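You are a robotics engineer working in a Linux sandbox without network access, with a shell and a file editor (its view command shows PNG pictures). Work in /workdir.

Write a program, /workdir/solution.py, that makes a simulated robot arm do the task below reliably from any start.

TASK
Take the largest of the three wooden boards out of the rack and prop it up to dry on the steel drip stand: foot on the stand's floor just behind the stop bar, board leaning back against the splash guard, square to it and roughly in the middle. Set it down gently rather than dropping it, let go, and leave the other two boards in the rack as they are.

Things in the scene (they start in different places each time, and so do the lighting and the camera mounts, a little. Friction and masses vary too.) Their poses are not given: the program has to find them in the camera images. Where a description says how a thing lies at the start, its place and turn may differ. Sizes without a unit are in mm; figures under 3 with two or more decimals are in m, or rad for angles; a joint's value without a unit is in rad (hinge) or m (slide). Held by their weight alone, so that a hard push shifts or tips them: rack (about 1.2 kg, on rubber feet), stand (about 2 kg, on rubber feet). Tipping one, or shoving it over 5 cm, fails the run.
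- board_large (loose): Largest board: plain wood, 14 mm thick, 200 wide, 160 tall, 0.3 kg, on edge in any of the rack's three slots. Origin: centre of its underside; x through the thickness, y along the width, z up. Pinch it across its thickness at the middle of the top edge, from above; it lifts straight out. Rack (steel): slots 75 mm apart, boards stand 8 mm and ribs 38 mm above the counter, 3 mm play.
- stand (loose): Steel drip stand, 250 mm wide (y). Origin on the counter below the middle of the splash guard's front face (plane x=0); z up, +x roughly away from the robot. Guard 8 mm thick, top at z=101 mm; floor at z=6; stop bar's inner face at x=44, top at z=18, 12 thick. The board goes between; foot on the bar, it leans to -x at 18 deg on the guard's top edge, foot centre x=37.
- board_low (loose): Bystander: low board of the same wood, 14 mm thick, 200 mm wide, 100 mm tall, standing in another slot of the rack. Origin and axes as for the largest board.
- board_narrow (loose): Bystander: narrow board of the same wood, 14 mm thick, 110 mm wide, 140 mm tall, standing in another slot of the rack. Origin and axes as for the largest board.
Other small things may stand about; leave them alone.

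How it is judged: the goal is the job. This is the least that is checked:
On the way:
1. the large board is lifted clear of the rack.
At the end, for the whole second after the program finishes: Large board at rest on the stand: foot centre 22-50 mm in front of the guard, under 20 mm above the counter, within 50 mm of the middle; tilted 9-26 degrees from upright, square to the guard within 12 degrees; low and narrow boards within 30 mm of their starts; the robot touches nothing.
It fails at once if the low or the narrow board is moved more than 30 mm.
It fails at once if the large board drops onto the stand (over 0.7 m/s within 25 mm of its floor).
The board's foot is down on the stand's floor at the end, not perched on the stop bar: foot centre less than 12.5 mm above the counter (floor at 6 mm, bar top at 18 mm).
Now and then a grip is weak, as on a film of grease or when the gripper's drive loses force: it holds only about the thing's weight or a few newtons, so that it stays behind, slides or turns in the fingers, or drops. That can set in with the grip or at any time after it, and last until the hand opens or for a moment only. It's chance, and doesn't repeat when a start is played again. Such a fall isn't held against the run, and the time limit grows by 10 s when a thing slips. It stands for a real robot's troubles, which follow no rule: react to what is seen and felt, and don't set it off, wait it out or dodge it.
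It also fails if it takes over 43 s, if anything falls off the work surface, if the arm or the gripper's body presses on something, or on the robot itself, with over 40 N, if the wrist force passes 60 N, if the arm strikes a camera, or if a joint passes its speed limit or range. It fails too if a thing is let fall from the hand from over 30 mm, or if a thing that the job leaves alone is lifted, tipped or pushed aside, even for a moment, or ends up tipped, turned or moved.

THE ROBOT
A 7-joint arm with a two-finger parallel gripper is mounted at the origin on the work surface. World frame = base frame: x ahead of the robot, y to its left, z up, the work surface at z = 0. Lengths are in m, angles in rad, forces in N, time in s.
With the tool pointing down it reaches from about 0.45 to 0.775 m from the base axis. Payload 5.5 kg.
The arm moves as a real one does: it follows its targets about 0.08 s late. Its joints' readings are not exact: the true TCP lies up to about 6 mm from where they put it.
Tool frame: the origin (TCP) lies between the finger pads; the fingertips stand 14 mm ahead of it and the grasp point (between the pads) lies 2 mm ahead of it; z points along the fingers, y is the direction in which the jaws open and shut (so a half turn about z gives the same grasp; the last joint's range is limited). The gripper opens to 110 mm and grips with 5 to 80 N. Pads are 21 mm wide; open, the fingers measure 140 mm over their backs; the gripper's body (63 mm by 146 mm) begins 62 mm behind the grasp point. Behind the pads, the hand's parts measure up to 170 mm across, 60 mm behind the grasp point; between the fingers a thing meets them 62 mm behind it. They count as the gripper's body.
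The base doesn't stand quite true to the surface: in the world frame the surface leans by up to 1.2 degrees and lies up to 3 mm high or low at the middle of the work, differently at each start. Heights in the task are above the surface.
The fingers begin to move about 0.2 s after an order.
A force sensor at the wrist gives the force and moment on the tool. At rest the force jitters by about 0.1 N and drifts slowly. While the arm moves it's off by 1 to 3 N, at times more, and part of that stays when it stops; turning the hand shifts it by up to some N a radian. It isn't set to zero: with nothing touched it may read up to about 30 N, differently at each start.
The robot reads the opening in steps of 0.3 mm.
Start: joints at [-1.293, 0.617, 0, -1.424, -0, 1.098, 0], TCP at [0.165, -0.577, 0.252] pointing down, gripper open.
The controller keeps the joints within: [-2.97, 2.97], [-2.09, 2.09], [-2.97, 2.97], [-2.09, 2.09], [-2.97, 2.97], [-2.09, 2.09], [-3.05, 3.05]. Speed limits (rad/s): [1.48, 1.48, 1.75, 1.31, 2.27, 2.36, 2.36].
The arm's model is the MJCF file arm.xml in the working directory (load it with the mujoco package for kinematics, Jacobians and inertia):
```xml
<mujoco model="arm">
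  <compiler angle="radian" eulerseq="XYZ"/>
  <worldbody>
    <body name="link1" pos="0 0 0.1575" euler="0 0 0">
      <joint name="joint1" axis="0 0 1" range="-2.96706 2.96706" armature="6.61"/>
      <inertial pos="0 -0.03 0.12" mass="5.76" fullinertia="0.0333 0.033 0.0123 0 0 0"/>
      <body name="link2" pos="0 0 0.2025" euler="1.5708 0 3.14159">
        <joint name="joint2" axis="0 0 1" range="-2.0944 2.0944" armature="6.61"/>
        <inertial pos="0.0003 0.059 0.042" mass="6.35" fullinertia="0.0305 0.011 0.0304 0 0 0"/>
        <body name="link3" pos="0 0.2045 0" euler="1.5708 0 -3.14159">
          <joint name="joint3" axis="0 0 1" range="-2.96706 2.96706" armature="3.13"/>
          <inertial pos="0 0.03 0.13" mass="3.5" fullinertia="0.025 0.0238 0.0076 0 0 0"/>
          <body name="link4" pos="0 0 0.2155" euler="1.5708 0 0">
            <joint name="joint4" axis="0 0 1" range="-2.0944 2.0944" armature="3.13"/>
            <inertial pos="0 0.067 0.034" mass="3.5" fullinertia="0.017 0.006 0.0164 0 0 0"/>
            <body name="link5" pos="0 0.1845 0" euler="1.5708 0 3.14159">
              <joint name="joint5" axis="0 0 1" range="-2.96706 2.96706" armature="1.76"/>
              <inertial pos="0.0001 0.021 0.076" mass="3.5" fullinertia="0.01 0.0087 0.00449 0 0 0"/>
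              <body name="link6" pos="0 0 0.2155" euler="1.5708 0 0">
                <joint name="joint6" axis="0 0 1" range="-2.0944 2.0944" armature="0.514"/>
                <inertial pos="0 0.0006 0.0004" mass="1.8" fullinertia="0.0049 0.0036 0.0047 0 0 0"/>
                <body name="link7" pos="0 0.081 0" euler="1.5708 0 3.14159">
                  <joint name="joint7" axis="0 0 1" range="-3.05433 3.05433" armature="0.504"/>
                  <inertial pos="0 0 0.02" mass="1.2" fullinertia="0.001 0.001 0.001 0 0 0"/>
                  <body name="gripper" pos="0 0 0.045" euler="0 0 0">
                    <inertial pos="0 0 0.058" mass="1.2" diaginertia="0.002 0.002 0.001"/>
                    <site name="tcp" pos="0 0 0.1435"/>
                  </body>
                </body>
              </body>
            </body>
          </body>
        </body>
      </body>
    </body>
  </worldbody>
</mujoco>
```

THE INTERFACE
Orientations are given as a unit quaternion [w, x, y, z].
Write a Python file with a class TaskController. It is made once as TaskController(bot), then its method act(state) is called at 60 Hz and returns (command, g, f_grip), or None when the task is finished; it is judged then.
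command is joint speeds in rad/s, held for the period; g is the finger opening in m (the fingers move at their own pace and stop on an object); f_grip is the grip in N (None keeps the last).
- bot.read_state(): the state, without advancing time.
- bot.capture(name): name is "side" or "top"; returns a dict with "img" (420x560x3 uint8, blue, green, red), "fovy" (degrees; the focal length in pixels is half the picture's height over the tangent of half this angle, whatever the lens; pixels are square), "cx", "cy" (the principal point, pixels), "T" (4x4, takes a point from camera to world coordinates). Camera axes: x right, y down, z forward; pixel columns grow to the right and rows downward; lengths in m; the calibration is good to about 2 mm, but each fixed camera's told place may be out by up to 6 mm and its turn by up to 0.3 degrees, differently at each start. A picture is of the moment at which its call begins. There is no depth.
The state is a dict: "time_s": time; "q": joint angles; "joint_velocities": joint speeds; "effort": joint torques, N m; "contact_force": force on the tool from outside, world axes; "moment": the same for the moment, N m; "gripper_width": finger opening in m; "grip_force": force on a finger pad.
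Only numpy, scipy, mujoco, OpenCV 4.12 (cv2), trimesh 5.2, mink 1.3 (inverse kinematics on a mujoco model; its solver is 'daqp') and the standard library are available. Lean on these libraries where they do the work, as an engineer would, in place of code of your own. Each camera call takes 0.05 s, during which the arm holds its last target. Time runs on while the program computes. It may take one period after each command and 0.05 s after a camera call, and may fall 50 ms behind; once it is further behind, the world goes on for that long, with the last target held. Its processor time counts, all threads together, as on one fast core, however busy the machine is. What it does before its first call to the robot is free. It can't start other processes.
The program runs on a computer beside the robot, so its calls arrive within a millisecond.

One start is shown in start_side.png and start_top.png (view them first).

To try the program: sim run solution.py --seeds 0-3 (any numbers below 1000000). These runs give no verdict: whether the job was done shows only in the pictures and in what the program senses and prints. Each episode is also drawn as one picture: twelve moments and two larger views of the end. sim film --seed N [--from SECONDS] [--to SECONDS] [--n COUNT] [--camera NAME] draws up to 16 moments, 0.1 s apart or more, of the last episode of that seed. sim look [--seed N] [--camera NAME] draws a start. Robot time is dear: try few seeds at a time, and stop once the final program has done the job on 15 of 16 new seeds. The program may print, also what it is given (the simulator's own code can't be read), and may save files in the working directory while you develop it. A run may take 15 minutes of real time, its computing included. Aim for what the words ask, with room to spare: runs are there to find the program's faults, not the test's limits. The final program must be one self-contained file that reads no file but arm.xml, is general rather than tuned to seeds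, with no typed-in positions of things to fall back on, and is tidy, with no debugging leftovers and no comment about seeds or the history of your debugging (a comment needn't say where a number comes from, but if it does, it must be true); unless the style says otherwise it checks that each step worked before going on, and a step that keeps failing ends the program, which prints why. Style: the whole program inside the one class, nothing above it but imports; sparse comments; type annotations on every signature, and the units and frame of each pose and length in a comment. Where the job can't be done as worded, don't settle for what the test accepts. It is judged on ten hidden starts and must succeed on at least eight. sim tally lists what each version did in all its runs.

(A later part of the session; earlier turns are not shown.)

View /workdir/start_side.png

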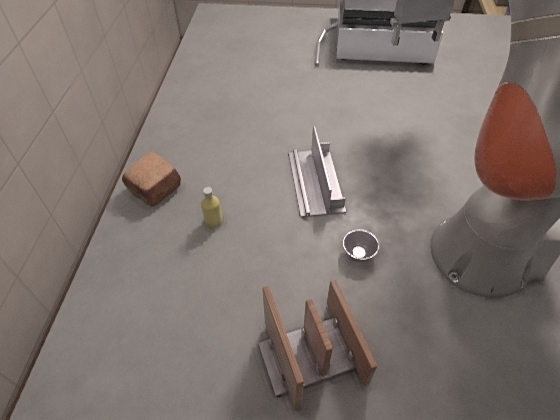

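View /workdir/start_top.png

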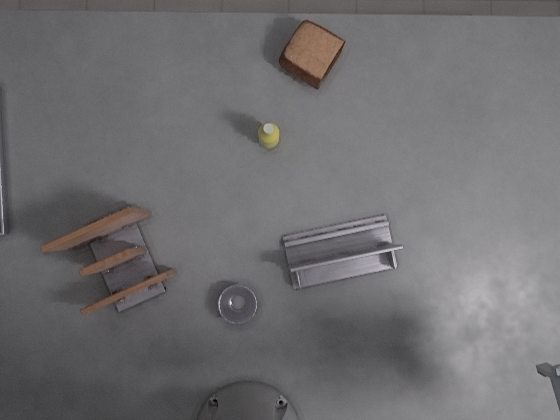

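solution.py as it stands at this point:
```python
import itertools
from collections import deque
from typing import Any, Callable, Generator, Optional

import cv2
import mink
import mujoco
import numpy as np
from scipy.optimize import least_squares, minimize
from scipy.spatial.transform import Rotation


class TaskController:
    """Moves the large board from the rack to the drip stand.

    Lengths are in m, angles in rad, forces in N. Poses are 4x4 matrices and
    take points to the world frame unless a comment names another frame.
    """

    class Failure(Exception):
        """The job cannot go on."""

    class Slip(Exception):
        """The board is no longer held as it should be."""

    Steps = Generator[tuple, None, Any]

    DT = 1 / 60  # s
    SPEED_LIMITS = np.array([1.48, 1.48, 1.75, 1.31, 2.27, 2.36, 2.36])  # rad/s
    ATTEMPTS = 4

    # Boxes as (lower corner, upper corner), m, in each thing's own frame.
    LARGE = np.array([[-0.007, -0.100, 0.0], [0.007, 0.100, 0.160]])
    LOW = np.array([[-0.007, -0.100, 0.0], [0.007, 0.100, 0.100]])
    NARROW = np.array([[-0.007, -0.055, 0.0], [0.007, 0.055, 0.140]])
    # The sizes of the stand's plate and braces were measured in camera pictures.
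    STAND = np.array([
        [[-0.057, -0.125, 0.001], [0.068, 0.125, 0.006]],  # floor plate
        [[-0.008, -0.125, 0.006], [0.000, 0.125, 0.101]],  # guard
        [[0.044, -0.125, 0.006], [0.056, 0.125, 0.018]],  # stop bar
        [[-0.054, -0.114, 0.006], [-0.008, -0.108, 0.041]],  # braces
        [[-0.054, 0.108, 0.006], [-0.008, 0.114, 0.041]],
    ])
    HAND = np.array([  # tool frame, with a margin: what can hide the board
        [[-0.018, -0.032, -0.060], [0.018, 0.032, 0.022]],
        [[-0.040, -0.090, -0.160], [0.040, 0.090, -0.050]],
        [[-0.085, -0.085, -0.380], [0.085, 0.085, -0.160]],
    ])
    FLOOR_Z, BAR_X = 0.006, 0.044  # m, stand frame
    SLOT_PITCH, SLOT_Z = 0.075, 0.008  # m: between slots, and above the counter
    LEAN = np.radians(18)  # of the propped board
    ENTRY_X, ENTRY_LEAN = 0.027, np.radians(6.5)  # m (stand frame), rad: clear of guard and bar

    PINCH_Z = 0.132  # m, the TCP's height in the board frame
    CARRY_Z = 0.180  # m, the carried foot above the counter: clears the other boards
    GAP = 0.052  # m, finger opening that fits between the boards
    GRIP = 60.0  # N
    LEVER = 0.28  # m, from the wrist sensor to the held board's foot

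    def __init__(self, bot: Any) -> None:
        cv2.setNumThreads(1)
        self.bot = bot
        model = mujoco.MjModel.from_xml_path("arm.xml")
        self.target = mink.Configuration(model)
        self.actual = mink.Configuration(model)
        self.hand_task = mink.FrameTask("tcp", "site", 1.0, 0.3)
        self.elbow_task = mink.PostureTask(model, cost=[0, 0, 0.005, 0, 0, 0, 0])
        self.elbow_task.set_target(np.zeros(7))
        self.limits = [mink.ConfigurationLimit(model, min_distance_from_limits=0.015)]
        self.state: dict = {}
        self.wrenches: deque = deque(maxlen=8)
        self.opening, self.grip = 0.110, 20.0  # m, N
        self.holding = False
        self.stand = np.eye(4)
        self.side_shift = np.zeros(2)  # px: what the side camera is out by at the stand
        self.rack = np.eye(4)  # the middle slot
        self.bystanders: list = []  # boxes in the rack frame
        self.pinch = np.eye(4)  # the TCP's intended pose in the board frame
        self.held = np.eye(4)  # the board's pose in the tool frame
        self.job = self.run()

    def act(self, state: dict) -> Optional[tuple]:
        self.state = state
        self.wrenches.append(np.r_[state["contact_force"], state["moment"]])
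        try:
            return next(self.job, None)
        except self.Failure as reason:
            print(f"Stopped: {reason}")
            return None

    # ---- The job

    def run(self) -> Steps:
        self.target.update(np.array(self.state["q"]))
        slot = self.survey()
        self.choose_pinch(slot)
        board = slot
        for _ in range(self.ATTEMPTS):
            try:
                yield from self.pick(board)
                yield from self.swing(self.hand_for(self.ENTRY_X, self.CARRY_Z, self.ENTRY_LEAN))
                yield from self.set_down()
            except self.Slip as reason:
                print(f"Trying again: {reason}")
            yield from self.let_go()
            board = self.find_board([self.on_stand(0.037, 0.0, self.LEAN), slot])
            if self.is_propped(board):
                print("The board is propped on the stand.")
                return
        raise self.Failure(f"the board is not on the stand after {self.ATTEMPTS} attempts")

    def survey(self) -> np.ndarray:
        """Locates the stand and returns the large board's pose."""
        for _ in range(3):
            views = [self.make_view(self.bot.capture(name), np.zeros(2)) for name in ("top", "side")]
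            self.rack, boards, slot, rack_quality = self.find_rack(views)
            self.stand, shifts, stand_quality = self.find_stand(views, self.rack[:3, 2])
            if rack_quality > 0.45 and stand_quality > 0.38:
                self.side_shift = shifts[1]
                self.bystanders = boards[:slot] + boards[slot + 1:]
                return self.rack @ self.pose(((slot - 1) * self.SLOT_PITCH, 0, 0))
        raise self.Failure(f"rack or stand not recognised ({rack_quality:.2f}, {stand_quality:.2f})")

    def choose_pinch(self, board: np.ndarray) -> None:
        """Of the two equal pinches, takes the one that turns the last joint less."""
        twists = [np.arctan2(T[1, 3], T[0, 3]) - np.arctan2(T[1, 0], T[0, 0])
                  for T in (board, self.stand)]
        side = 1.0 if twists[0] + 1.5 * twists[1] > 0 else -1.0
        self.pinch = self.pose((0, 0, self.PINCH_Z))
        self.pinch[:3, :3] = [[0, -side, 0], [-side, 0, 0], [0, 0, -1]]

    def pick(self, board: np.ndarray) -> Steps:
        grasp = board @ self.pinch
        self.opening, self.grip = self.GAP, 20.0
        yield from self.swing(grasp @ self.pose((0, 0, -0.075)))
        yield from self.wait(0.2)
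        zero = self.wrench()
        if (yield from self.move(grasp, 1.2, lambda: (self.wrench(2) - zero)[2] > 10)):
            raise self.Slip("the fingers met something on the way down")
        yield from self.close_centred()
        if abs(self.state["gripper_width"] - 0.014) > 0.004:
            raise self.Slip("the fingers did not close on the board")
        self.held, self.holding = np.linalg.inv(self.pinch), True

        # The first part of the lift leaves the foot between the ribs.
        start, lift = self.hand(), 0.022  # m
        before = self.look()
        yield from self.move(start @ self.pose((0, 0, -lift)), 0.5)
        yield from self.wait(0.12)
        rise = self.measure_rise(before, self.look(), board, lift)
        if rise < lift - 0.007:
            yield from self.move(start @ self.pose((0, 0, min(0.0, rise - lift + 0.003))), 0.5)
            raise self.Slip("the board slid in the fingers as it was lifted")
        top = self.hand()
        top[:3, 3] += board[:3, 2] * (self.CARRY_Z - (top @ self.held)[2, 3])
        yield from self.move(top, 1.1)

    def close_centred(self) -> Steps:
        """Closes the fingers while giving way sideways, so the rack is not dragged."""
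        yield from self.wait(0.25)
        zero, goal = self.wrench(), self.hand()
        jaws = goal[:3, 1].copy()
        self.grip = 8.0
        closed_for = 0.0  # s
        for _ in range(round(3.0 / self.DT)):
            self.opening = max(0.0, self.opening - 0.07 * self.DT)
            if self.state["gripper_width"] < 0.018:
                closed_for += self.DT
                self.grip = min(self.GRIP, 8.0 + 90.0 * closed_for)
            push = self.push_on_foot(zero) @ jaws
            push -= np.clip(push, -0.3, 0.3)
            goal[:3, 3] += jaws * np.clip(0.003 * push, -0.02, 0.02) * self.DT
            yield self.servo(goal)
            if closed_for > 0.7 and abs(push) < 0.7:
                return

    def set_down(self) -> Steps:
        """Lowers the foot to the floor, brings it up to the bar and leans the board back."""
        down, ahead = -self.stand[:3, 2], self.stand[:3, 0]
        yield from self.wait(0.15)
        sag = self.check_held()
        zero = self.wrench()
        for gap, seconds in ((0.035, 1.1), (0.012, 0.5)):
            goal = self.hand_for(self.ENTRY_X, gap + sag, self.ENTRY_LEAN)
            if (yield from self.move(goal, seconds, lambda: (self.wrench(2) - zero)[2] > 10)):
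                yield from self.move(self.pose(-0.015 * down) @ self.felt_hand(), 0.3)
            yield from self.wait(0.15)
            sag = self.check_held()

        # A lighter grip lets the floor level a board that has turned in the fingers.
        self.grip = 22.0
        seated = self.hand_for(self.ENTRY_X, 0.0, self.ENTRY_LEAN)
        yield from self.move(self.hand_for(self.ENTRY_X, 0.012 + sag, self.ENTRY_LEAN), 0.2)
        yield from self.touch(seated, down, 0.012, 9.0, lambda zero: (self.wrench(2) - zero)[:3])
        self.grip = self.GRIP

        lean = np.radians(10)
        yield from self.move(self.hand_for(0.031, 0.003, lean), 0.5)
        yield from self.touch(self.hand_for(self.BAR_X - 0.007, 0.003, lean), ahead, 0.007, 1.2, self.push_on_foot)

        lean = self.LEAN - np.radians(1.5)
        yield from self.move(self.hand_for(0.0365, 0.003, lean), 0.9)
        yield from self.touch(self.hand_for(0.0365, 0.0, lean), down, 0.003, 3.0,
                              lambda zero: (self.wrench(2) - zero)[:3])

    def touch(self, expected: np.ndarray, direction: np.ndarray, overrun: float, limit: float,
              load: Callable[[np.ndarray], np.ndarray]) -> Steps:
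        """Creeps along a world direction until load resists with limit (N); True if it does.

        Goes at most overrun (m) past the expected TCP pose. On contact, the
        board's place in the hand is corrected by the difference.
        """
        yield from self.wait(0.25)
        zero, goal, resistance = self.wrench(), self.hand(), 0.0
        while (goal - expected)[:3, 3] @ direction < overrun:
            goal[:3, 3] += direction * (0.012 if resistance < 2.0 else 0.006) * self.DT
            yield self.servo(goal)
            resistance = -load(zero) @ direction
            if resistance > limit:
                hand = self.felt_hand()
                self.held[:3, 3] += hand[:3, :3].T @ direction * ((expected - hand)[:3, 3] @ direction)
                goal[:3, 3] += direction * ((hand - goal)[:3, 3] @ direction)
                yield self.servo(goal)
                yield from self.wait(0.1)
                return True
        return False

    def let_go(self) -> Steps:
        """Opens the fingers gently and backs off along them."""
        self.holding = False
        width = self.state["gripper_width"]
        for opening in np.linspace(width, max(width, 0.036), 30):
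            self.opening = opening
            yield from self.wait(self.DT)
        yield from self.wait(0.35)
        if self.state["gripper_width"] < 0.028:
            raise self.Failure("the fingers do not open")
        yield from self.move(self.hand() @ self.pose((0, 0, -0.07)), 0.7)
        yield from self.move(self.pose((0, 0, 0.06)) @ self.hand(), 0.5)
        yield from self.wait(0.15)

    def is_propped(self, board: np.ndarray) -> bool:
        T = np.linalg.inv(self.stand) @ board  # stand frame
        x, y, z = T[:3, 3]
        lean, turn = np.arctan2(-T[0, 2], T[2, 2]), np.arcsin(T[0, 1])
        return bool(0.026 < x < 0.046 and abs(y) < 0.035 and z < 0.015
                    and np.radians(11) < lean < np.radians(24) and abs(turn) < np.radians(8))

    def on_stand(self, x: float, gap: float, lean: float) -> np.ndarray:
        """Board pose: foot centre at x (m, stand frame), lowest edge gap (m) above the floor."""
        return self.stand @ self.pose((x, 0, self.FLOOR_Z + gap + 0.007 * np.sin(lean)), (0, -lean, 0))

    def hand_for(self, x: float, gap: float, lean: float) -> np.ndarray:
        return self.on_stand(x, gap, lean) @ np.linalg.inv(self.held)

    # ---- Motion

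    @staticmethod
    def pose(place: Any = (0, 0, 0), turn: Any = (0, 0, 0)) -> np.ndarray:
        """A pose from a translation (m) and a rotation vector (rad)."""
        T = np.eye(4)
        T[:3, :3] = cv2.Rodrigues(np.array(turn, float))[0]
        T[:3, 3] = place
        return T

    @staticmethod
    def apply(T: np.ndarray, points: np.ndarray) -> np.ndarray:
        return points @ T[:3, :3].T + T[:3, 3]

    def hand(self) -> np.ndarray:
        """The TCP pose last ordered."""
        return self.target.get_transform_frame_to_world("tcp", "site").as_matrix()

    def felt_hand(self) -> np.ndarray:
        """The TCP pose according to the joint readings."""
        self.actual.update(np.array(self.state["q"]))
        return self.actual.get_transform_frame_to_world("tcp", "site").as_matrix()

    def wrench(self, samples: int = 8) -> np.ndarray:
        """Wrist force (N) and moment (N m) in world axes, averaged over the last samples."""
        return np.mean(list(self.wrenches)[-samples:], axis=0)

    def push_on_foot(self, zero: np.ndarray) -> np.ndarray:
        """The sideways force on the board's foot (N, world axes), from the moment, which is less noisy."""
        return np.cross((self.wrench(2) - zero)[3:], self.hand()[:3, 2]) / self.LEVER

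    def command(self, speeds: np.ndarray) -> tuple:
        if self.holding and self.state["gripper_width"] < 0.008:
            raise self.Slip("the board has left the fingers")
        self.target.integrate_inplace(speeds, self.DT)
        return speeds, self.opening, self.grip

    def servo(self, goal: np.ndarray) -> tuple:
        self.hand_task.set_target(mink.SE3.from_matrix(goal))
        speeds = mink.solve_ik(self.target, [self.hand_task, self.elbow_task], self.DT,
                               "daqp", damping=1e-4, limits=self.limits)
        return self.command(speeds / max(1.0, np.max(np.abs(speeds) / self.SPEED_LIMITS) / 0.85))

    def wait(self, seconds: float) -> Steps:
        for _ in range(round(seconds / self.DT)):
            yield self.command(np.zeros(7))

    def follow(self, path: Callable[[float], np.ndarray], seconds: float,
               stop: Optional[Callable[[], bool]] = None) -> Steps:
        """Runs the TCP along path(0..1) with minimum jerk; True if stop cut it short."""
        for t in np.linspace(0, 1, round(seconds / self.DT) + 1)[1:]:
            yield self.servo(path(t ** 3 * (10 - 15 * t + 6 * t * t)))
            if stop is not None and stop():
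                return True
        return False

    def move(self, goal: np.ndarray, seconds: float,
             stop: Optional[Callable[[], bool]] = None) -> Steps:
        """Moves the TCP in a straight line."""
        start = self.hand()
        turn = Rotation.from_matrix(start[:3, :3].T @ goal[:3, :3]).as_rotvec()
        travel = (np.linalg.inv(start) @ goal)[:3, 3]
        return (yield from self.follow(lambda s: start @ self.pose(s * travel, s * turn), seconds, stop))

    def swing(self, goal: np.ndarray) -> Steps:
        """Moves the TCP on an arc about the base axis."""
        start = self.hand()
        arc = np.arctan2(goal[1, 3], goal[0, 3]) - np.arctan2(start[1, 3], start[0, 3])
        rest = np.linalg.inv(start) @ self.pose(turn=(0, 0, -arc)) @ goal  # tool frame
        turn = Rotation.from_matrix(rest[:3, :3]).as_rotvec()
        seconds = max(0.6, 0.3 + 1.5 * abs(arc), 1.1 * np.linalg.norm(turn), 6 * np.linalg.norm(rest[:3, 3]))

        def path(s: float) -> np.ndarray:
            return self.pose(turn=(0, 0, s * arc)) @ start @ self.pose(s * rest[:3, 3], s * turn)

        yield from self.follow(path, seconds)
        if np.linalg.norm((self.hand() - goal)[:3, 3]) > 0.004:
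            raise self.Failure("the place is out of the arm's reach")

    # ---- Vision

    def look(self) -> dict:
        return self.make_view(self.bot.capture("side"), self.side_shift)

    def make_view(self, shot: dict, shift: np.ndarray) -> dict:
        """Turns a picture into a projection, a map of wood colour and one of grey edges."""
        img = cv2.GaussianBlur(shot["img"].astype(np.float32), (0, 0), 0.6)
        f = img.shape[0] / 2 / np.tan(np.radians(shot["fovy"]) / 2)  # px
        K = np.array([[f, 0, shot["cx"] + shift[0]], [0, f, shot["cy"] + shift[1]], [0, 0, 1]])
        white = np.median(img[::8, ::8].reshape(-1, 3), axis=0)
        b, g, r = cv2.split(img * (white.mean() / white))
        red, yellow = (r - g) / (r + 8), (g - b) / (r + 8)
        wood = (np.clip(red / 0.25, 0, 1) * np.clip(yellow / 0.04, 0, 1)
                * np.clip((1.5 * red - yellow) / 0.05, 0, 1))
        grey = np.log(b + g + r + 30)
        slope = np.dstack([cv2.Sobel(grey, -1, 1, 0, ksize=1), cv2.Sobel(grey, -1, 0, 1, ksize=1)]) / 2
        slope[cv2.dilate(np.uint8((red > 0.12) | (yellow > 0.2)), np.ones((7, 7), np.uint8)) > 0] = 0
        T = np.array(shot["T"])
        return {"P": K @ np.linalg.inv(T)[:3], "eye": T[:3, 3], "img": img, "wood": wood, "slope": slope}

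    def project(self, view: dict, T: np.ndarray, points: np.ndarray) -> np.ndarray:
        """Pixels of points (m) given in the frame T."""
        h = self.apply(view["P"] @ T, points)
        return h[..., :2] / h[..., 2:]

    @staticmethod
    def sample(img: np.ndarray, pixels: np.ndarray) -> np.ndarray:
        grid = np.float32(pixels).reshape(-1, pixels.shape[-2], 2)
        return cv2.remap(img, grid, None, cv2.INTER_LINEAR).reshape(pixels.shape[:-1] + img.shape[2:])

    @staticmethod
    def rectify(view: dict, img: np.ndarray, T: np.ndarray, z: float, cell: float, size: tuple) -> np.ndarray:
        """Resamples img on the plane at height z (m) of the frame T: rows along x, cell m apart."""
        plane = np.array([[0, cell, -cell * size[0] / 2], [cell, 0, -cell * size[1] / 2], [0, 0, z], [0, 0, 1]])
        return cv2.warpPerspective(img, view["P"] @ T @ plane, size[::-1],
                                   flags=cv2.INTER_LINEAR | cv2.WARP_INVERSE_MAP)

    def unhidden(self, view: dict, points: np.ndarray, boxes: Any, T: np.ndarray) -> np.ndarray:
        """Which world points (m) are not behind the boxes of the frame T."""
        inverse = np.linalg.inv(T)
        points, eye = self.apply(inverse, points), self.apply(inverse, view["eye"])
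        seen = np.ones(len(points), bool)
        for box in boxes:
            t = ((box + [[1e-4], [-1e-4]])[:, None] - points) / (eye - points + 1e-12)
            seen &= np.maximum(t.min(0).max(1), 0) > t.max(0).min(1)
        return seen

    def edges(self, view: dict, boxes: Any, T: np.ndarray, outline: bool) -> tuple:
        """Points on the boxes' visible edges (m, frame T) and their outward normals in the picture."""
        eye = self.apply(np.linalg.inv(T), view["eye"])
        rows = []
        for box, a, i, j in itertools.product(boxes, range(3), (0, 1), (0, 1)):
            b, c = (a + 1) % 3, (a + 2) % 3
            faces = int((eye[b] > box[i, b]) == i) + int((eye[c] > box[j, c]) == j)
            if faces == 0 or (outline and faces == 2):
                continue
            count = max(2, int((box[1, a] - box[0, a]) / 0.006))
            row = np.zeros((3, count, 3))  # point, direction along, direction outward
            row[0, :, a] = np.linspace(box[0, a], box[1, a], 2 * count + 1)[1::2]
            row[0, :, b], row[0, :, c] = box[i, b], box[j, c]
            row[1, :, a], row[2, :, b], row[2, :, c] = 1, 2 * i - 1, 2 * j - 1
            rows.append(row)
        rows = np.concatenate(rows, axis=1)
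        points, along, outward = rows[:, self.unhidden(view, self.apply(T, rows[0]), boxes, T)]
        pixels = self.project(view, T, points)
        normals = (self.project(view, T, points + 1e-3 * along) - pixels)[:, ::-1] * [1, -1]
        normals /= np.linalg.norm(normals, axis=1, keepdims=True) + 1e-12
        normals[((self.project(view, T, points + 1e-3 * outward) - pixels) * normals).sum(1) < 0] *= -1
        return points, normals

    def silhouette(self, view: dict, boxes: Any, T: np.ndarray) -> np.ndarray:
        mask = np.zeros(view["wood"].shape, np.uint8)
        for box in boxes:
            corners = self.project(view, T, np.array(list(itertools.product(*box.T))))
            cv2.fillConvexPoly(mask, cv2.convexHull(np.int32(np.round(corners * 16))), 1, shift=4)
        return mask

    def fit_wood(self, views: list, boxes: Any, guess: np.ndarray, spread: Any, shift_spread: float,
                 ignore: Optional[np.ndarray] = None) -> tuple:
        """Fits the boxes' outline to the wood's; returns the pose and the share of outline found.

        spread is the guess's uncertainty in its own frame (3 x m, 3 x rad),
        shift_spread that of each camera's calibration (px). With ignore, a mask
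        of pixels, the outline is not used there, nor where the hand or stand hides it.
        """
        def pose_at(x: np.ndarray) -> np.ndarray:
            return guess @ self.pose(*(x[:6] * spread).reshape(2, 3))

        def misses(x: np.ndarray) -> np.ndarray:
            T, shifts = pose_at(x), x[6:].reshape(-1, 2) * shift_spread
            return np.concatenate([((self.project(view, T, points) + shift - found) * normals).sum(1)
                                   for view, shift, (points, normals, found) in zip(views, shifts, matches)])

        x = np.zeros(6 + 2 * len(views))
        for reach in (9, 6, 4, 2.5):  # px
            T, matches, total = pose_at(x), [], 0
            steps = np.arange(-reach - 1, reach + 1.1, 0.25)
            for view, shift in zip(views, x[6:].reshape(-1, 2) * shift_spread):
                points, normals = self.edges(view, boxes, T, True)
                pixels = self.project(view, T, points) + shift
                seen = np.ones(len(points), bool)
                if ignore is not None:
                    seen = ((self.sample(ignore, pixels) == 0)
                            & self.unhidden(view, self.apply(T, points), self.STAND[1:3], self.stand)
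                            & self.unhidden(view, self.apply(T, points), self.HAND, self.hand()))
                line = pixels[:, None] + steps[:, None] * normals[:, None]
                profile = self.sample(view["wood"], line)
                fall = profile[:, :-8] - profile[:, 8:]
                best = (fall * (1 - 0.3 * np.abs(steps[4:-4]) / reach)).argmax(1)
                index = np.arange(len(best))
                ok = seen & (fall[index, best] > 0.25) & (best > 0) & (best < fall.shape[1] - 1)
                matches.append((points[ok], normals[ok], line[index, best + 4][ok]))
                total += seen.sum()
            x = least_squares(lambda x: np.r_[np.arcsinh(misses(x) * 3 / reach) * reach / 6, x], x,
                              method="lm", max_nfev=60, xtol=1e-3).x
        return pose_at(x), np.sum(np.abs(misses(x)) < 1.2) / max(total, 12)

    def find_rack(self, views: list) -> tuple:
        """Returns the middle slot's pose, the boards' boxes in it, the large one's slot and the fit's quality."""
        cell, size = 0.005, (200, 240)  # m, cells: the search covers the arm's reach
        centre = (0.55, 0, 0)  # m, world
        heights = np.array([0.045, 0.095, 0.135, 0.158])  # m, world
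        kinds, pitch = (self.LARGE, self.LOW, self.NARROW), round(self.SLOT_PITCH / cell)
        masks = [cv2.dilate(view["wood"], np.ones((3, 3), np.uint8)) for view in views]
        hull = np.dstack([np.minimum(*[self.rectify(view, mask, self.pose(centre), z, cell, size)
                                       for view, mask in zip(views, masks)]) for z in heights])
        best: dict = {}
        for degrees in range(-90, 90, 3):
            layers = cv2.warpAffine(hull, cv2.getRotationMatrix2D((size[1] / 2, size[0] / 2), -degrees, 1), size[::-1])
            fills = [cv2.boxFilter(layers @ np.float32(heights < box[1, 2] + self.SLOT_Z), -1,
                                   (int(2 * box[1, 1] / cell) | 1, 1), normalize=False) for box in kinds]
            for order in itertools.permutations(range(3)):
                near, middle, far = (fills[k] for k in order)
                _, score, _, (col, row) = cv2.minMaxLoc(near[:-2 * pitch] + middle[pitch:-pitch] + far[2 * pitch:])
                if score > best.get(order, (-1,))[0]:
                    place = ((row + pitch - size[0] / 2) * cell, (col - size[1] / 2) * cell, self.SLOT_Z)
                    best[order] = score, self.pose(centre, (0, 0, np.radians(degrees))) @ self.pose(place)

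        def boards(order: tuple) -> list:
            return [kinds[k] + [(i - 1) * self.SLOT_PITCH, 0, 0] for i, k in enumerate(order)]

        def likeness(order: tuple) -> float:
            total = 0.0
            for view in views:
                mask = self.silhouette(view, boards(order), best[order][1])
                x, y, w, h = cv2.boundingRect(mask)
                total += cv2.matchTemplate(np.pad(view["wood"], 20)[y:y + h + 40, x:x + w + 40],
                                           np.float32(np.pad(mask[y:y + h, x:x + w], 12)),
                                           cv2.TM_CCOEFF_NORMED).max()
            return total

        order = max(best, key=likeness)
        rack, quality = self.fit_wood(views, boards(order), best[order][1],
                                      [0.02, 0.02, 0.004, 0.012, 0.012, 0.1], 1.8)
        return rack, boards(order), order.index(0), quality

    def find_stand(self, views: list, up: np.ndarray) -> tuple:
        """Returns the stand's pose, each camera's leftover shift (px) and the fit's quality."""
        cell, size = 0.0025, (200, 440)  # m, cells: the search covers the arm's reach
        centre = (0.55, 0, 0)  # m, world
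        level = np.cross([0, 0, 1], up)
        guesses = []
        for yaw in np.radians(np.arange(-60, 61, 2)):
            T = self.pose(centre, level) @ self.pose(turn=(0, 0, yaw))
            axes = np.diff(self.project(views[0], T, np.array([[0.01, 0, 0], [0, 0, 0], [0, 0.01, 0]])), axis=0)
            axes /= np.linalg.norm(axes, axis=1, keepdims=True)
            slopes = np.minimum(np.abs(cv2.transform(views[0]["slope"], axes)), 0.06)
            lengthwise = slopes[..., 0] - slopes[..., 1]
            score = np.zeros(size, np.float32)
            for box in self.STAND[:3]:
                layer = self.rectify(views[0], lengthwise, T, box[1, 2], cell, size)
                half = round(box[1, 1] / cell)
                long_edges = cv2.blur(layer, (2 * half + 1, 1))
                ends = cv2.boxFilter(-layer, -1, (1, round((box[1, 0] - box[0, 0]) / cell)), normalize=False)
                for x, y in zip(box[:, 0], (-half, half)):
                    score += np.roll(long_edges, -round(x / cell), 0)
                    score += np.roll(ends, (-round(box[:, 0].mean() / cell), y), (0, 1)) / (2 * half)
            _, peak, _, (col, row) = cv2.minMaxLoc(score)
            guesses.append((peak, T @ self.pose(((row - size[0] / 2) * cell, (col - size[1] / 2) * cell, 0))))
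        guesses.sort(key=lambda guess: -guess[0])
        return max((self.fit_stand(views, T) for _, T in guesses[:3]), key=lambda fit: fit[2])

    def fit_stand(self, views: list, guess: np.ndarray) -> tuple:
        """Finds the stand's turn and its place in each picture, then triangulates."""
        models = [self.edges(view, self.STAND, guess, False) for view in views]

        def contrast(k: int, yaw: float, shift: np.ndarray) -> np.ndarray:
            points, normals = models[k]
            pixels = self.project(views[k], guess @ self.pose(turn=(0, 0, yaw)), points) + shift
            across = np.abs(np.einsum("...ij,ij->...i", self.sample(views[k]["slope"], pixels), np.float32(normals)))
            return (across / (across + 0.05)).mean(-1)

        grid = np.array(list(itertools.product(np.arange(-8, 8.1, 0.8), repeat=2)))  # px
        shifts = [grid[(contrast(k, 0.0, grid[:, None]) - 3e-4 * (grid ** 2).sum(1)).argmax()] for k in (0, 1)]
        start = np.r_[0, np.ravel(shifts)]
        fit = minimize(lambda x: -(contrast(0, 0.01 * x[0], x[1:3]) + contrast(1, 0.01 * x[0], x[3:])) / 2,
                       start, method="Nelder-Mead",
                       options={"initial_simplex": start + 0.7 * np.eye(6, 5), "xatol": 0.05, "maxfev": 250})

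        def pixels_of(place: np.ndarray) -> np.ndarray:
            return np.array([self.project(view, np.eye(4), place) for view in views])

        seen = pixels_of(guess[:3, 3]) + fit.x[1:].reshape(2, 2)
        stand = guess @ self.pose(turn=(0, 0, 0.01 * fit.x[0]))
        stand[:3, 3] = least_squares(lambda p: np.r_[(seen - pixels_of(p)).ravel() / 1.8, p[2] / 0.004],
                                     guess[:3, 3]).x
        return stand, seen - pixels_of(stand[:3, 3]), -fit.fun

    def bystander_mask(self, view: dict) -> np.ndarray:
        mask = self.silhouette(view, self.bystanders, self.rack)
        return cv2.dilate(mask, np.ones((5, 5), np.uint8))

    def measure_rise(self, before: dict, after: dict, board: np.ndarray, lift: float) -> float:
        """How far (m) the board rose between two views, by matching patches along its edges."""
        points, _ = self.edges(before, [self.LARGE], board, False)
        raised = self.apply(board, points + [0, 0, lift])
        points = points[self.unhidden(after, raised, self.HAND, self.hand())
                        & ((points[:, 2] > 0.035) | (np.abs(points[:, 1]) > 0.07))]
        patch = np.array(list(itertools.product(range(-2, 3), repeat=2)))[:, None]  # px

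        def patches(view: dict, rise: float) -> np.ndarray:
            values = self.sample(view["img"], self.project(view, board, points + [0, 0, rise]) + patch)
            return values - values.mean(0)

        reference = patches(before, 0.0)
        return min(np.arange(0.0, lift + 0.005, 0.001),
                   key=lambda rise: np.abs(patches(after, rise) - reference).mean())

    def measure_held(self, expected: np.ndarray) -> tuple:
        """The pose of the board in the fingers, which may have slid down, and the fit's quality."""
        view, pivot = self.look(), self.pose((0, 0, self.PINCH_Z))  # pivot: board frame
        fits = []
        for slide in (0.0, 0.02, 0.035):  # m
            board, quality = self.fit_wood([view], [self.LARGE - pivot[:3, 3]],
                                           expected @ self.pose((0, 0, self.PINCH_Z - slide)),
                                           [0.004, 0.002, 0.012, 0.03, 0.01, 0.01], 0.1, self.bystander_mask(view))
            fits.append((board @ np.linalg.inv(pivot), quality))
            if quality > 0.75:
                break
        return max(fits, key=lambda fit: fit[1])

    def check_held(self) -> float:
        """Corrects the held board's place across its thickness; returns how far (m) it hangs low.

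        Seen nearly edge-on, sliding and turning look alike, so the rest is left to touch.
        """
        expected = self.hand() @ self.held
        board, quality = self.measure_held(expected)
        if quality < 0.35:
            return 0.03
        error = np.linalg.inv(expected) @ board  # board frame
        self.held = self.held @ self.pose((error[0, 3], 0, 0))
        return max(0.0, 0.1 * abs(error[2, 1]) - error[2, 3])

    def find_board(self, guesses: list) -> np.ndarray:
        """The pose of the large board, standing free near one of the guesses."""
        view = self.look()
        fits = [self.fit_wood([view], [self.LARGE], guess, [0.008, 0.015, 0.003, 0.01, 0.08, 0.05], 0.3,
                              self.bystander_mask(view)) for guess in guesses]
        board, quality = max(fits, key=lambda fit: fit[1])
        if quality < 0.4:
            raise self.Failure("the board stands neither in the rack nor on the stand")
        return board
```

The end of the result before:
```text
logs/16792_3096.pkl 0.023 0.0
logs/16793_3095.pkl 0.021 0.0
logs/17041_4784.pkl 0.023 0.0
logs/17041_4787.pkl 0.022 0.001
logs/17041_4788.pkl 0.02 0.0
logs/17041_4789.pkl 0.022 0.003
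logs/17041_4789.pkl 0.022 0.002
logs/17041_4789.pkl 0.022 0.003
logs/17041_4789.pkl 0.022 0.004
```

```bash
cd /workdir; cat > e5.py <<'E'
exec(open('ed2.py').read())
rep('''            yield from self.move(start @ self.pose((0, 0, min(0.0, rise - lift + 0.003))), 0.5)
            raise self.Slip("the board slid in the fingers as it was lifted")''','''            yield from self.move(self.hand() @ self.pose((0, 0, max(0.0, rise - 0.004))), 0.5)
            raise self.Slip("the grip did not hold as the board was lifted")''')
rep("if rise < lift - 0.007:",'if rise < lift - 0.007 or self.state["grip_force"] < 0.25 * self.GRIP:')
rep("board = self.find_board([self.on_stand(0.037, 0.0, self.LEAN), slot])","board = self.find_board(slot)")
between("    def set_down(","    def let_go(",'''    def set_down(self) -> Steps:
        """Lowers the foot to the floor, brings it up to the bar and leans the board back."""
        yield from self.lower()
        for _ in range(2):
            held = self.held.copy()
            yield from self.find_floor()
            if (yield from self.find_bar()):
                break
            # With no bar in its way, the foot has probably come down on top of it.
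            self.held = held @ self.pose((0.008, 0, 0))
            yield from self.move(self.hand_for(self.ENTRY_X, 0.022, self.ENTRY_LEAN), 0.7)
        else:
            raise self.Slip("the stop bar was not felt")
        x, lean = self.BAR_X - 0.0075, self.LEAN - np.radians(1.2)  # just short of bar and guard
        yield from self.move(self.hand_for(x, 0.003, lean), 0.9)
        yield from self.touch(self.hand_for(x, 0.0, lean), -self.stand[:3, 2], 0.005, 2.5, self.push_on_hand)

    def lower(self) -> Steps:
        """Brings the foot down to just above the floor, looking at the board on the way."""
        yield from self.wait(0.15)
        zero = self.wrench()
        for gap, seconds in ((0.035, 1.2), (0.012, 0.6)):
            sag = self.check_held()
            goal = self.hand_for(self.ENTRY_X, gap + sag, self.ENTRY_LEAN)
            if (yield from self.move(goal, seconds, lambda: self.push_on_hand(zero)[2] > 10)):
                yield from self.move(self.pose((0, 0, 0.015)) @ self.felt_hand(), 0.3)
                return
            yield from self.wait(0.15)

    def find_floor(self) -> Steps:
        seated = self.hand_for(self.ENTRY_X, 0.0, self.ENTRY_LEAN)
        self.grip = 22.0  # light enough for the floor to level a board that has turned in the fingers
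        if not (yield from self.touch(seated, -self.stand[:3, 2], 0.018, 9.0, self.push_on_hand)):
            raise self.Failure("the stand's floor was not felt")
        if (self.hand() - seated)[2, 3] > 0.05:
            raise self.Failure("the board is stuck well above the stand's floor")
        self.grip = self.GRIP

    def find_bar(self) -> Steps:
        lean = np.radians(10)
        yield from self.move(self.hand_for(0.030, 0.003, lean), 0.5)
        against = self.hand_for(self.BAR_X - 0.007, 0.003, lean)
        return (yield from self.touch(against, self.stand[:3, 0], 0.010, 1.2, self.push_on_foot))

    def touch(self, expected: np.ndarray, direction: np.ndarray, overrun: float, limit: float,
              load: Callable[[np.ndarray], np.ndarray]) -> Steps:
        """Creeps along a world direction until load resists with limit (N); True if it does.

        Goes at most overrun (m) past the expected TCP pose. On contact, the
        board's place in the hand is corrected by the difference.
        """
        yield from self.wait(0.25)
        zero, goal, resistance = self.wrench(), self.hand(), 0.0
        while (past := (goal - expected)[:3, 3] @ direction) < overrun:
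            goal[:3, 3] += direction * (0.012 if resistance < 2.0 else 0.006) * self.DT
            yield self.servo(goal)
            resistance = -load(zero) @ direction
            sliding = past > 0.004 and resistance > 2.5  # a weak grip never builds up the full force
            if resistance > limit or sliding:
                hand = self.felt_hand()
                self.held[:3, 3] += hand[:3, :3].T @ direction * ((expected - hand)[:3, 3] @ direction)
                goal[:3, 3] += direction * ((hand - goal)[:3, 3] @ direction)
                yield self.servo(goal)
                yield from self.wait(0.1)
                return True
        return False

''')
rep("lambda: (self.wrench(2) - zero)[2] > 10","lambda: self.push_on_hand(zero)[2] > 10")
rep('''    def push_on_foot(''','''    def push_on_hand(self, zero: np.ndarray) -> np.ndarray:
        """The force on the hand (N, world axes) since the wrench zero was read."""
        return (self.wrench(2) - zero)[:3]

    def push_on_foot(''')
s=s[:s.index("    def find_board(")]+'''    def find_board(self, slot: np.ndarray) -> np.ndarray:
        """The pose of the large board, standing free on the stand or in its slot."""
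        view = self.look()
        ignore = self.bystander_mask(view)
        likely = [self.on_stand(0.037, 0.0, self.LEAN), slot]
        unlikely = [self.on_stand(0.022, 0.0, 0.16), self.on_stand(0.027, 0.0, 0.0), self.on_stand(0.052, 0.012, 0.5),
                    *(slot @ self.pose((0, y, 0)) for y in (-0.03, 0.03))]
        fits = [self.fit_wood([view], [self.LARGE], guess, [0.006, 0.015, 0.003, 0.01, 0.06, 0.05], 0.3, ignore)
                for guess in likely + unlikely]
        board, quality = fits[np.argmax([fit[1] + 0.2 * (k < len(likely)) for k, fit in enumerate(fits)])]
        if quality < 0.35:
            raise self.Failure("the board stands neither in the rack nor on the stand, so it cannot be pinched")
        return board
'''
open('solution.py','w').write(s)
E
python e5.py
python - <<'E'
s=open('/workdir/wrap.txt').read()
s=s.replace('''        if not self.holding: self.P("   fit",round(r[1],2))''','''        if not self.holding: self.Q=getattr(self,"Q",[])+[round(float(r[1]),2)]''').replace('''self.P("final",self.rel(b));''','''self.P("final",self.rel(b),self.Q); self.Q=[];''').replace('''np.abs(np.array(self.L)[:,15:22]).max(0).round(2))''','''np.abs(np.array(self.L)[:,15:22]).max(0).round(2),self.Q,"grip dips",[(round(float(l[0]),2),round(float(l[8]))) for a,l in zip(self.L,self.L[1:]) if l[22]==60 and a[8]>50 and l[8]<50])''').replace('; self.P("close")','')
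open('/workdir/wrap.txt','w').write(s)
E
cat solution.py wrap.txt > dev.py; sim run dev.py --seeds 3,6,7,8,9,10 || sim run dev.py --seeds 6-11
```

```text
seed 3: ran (20.99 s, 0.79 s of it while the program computed)
  peaks (forces smoothed over 0.04 s; joint_speed as a share of its limit): {'wrist_N': 19.53, 'joint_speed': 0.75}
  printed:
    log 17311_8305
    0.00 board [ 398.5 -215.1    5.5] [ 0.3 -1.5 22. ] stand [435.3 259.9  -2.8] [  0.7  -1.4 -11.6]
    6.58 closed [ 0.  -0.4 -0. ] [-0.  0.  0.] 0.0139 59.9
    7.25 rise 22
    10.40 held [ 2.2  0.8 -3.1] [ 0.3 -0.1  0.1] 1.0
    11.80 held [-0.4 -0.1  1.5] [-0.  -0.3  0. ] 1.0
    13.72 touch True [-0.4  0.  -3.9] [0. 0. 0.] at [27.   0.   6.8] [ 0.  -6.5  0. ]
    15.73 touch True [-5.7 -0.   1. ] [0. 0. 0.] at [37.  -0.  10.2] [  0. -10.   0.]
    17.35 touch True [ 0.1 -0.   0.3] [0. 0. 0.] at [36.5  0.   8. ] [  0.  -16.8   0. ]
    19.55 final [37.9  0.1  8.4] [ -0.  -17.2  -0.1] [0.81, 0.85, 0.0, 0.47, 0.47, 0.84, 0.0, 0.0]
    The board is propped on the stand.
    19.55 end; max|q| [1.29 0.62 0.08 2.01 0.55 1.1  2.5 ] [] grip dips [(17.58, 0)]
seed 6: ran (20.37 s, 0.69 s of it while the program computed)
  peaks (forces smoothed over 0.04 s; joint_speed as a share of its limit): {'wrist_N': 15.23, 'joint_speed': 0.74}
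  printed:
    log 17311_8304
    0.00 board [424.4 198.2  12. ] [-0.   0.9 13.5] stand [ 558.8 -228.9   -0.5] [-0.2  0.9 -5.7]
    6.70 closed [-0.  0. -0.] [-0. -0.  0.] 0.0139 60.0
    7.37 rise 21
    10.18 held [-1.5 -0.1  6.9] [0.  0.1 0.2] 0.99
    11.58 held [-0.3 -0.1  6.3] [0.  0.1 0.1] 0.97
    13.70 touch True [-0.2 -0.  -1.5] [0. 0. 0.] at [27.   0.   6.8] [-0.  -6.5  0. ]
    15.15 touch True [ 1.1  0.  -0.2] [0. 0. 0.] at [37.   0.  10.2] [ -0. -10.  -0.]
    16.75 touch True [0.1 0.  0.2] [0. 0. 0.] at [36.5 -0.   8. ] [ -0.  -16.8  -0. ]
    18.95 final [34.8 -0.7  7.6] [ -0.  -18.1   0.3] [0.83, 0.92, 0.0, 0.84, 0.8, 0.92, 0.0, 0.0]
    The board is propped on the stand.
    18.95 end; max|q| [1.29 0.76 0.03 1.9  0.17 1.13 1.76] [] grip dips [(16.98, 0)]
seed 7: ran (40.64 s, 0.69 s of it while the program computed)
  peaks (forces smoothed over 0.04 s; joint_speed as a share of its limit): {'wrist_N': 11.4, 'joint_speed': 0.71}
  printed:
    log 17311_8307
    0.00 board [ 518.  -285.5    2.4] [  1.2   0.7 -36.4] stand [513.  153.5   0.6] [ 1.3  0.2 11.3]
    5.39 closed [ 0.   1.9 -0. ] [0. 0. 0.] 0.0139 59.3
    6.06 rise 0
    Trying again: the grip did not hold as the board was lifted
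    8.81 final [ -79.5 -427.4   10.6] [ -0.6  -1.5 -46.5] [0.69, 0.0, 0.75, 0.0, 0.0, 0.0, 0.8, 0.79]
    12.54 closed [-0.   0.6 -0. ] [0. 0. 0.] 0.0139 59.6
    13.21 rise 0
    Trying again: the grip did not hold as the board was lifted
    15.96 final [ -85.  -432.5   10.8] [ -0.6  -1.4 -45.7] [0.0, 0.79, 0.0, 0.0, 0.0, 0.81, 0.77]
    19.69 closed [ 0.   0.9 -0. ] [0. 0. 0.] 0.0139 59.7
    20.36 rise 0
    Trying again: the grip did not hold as the board was lifted
    23.11 final [ -85.6 -433.3   10.9] [ -0.6  -1.4 -46.2] [0.0, 0.78, 0.0, 0.0, 0.0, 0.81, 0.75]
    26.84 closed [ 0.  1. -0.] [0. 0. 0.] 0.0139 59.6
    27.51 rise 17
    30.29 held [ 0.8 -0.2  4.4] [ 0.   0.1 -0.1] 0.57
    31.69 held [-0.8 -0.3  6.2] [-0.  -0.2  0. ] 0.62
    33.76 touch True [-0.3 -0.  -2.5] [0. 0. 0.] at [27.  -0.   6.8] [ 0.  -6.5 -0. ]
    35.44 touch True [-1.7 -0.   0.3] [0. 0. 0.] at [37.  -0.  10.2] [  0. -10.   0.]
    37.02 touch True [-0.  0. -0.] [0. 0. 0.] at [36.5  0.   8. ] [  0.  -16.8   0. ]
    39.23 final [39.  -2.4  8.7] [  0.2 -19.6  -1. ] [0.97, 0.0, 0.98, 0.42, 0.93, 0.0, 0.0]
    The board is propped on the stand.
    39.23 end; max|q| [1.29 0.77 0.09 1.98 0.05 1.19 1.51] [] grip dips [(6.84, 6), (13.99, 3), (21.14, 10), (27.04, 45), (37.26, 0)]
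seed 8: ran (33.18 s, 1.05 s of it while the program computed)
  peaks (forces smoothed over 0.04 s; joint_speed as a share of its limit): {'wrist_N': 4.21, 'joint_speed': 0.74}
  printed:
    log 17311_8308
    0.00 board [529.3 180.9  10.8] [ 0.   0.4 -3.4] stand [ 460.6 -291.2    1.1] [ 0.   0.4 -4.3]
    6.58 closed [0. 1. 0.] [ 0.  0. -0.] 0.0139 59.6
    7.24 rise 1
    Trying again: the grip did not hold as the board was lifted
    9.99 final [ 32.4 472.9   9.8] [ 0.  -0.2  1.9] [0.8, 0.0, 0.58, 0.0, 0.0, 0.0, 0.54, 0.58]
    13.78 closed [0. 2. 0.] [ 0.  0. -0.] 0.0139 59.6
    14.44 rise 7
    Trying again: the grip did not hold as the board was lifted
    17.19 final [ 33.7 472.7   9.8] [ 0.1 -0.2  2.8] [0.0, 0.59, 0.0, 0.0, 0.0, 0.54, 0.58]
    20.98 closed [0.  1.5 0. ] [ 0.  0. -0.] 0.0139 59.6
    21.64 rise 4
    Trying again: the grip did not hold as the board was lifted
    24.39 final [ 34.6 472.6   9.8] [ 0.  -0.7  3.1] [0.0, 0.62, 0.0, 0.0, 0.0, 0.62, 0.62]
    28.18 closed [ 0.   1.3 -0. ] [ 0.  0. -0.] 0.0139 59.7
    28.84 rise 3
    Trying again: the grip did not hold as the board was lifted
    31.59 final [ 34.7 475.    9.7] [ 0.  -0.8  3.5] [0.0, 0.62, 0.0, 0.0, 0.0, 0.61, 0.62]
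    Stopped: the board is not on the stand after 4 attempts
    31.59 end; max|q| [1.29 0.69 0.01 1.64 0.01 1.15 1.95] [] grip dips [(8.03, 3), (15.22, 4), (22.43, 2), (29.62, 4)]
seed 9: ran (31.76 s, 0.62 s of it while the program computed)
  peaks (forces smoothed over 0.04 s; joint_speed as a share of its limit): {'wrist_N': 4.19, 'joint_speed': 0.69}
  printed:
    log 17337_9496
    0.00 board [ 520.3 -184.5    7.8] [0.1 1.  9.5] stand [499.1 205.4  -2.8] [ 0.2  1.  14.4]
    5.54 closed [ 0.  -2.4 -0. ] [-0.  0. -0.] 0.0139 59.0
    6.21 rise 0
    Trying again: the grip did not hold as the board was lifted
    8.96 final [ -76.2 -373.4   10.8] [ 0.   0.7 -4.8] [0.85, 0.0, 0.92, 0.0, 0.0, 0.0, 0.86, 0.93]
    12.69 closed [ 0.  -2.4 -0. ] [-0.  0. -0.] 0.0139 59.1
    13.36 rise 0
    Trying again: the grip did not hold as the board was lifted
    16.11 final [ -75.4 -366.7   10.5] [-0.   0.5 -5.2] [0.0, 0.95, 0.0, 0.0, 0.0, 0.87, 0.93]
    19.84 closed [ 0.  -2.5 -0. ] [-0.  0. -0.] 0.0139 59.1
    20.51 rise 0
    Trying again: the grip did not hold as the board was lifted
    23.26 final [ -75.1 -363.6   10.4] [-0.   0.4 -5.3] [0.0, 0.95, 0.0, 0.0, 0.0, 0.86, 0.96]
    26.99 closed [ 0.  -2.6 -0. ] [-0.  0. -0.] 0.0139 59.0
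    27.66 rise 0
    Trying again: the grip did not hold as the board was lifted
    30.41 final [ -75.7 -364.2   10.6] [-0.   0.5 -5.2] [0.0, 0.93, 0.0, 0.0, 0.0, 0.89, 0.93]
    Stopped: the board is not on the stand after 4 attempts
    30.41 end; max|q| [1.29 0.69 0.01 1.66 0.01 1.16 1.12] [] grip dips [(6.99, 7), (14.14, 7), (21.29, 7), (28.44, 7)]
seed 10: ran (20.82 s, 0.99 s of it while the program computed)
  peaks (forces smoothed over 0.04 s; joint_speed as a share of its limit): {'wrist_N': 14.65, 'joint_speed': 0.74}
  printed:
    log 17339_9536
    0.00 board [559.3 169.5   7.4] [0.3 1.2 2.2] stand [ 444.2 -328.    -0.5] [ 0.4  1.2 11.8]
    6.78 closed [0.  0.1 0. ] [ 0.  0. -0.] 0.0139 59.9
    7.44 rise 21
    10.39 held [ 0.1 -2.2  6.1] [-0.8  0.5 -0.5] 1.0
    11.79 held [-1.7 -1.7  4.1] [-0.6  0.5 -0.4] 0.92
    14.26 touch True [0.3 0.  2.7] [0. 0. 0.] at [27.   0.   6.8] [-0.  -6.5  0. ]
    15.66 touch True [ 1.6  0.  -0.3] [0. 0. 0.] at [37.   0.  10.2] [ -0. -10.  -0.]
    17.21 touch True [-0.1 -0.  -0.4] [0. 0. 0.] at [36.5 -0.   8. ] [ -0.  -16.8  -0. ]
    19.41 final [32.2  0.6  6.5] [  0.2 -16.1  -0.7] [0.82, 0.94, 0.0, 0.93, 0.93, 0.91, 0.0, 0.0]
    The board is propped on the stand.
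    19.41 end; max|q| [1.29 0.75 0.04 1.8  0.41 1.24 1.81] [] grip dips [(17.44, 0)]
seed 3 drawn, picture: /workdir/pics/film_24_3.png
seed 6 drawn, picture: /workdir/pics/film_24_6.png
seed 7 drawn, picture: /workdir/pics/film_24_7.png
seed 8 drawn, picture: /workdir/pics/film_24_8.png
seed 9 drawn, picture: /workdir/pics/film_24_9.png
seed 10 drawn, picture: /workdir/pics/film_24_10.png
6 run
```

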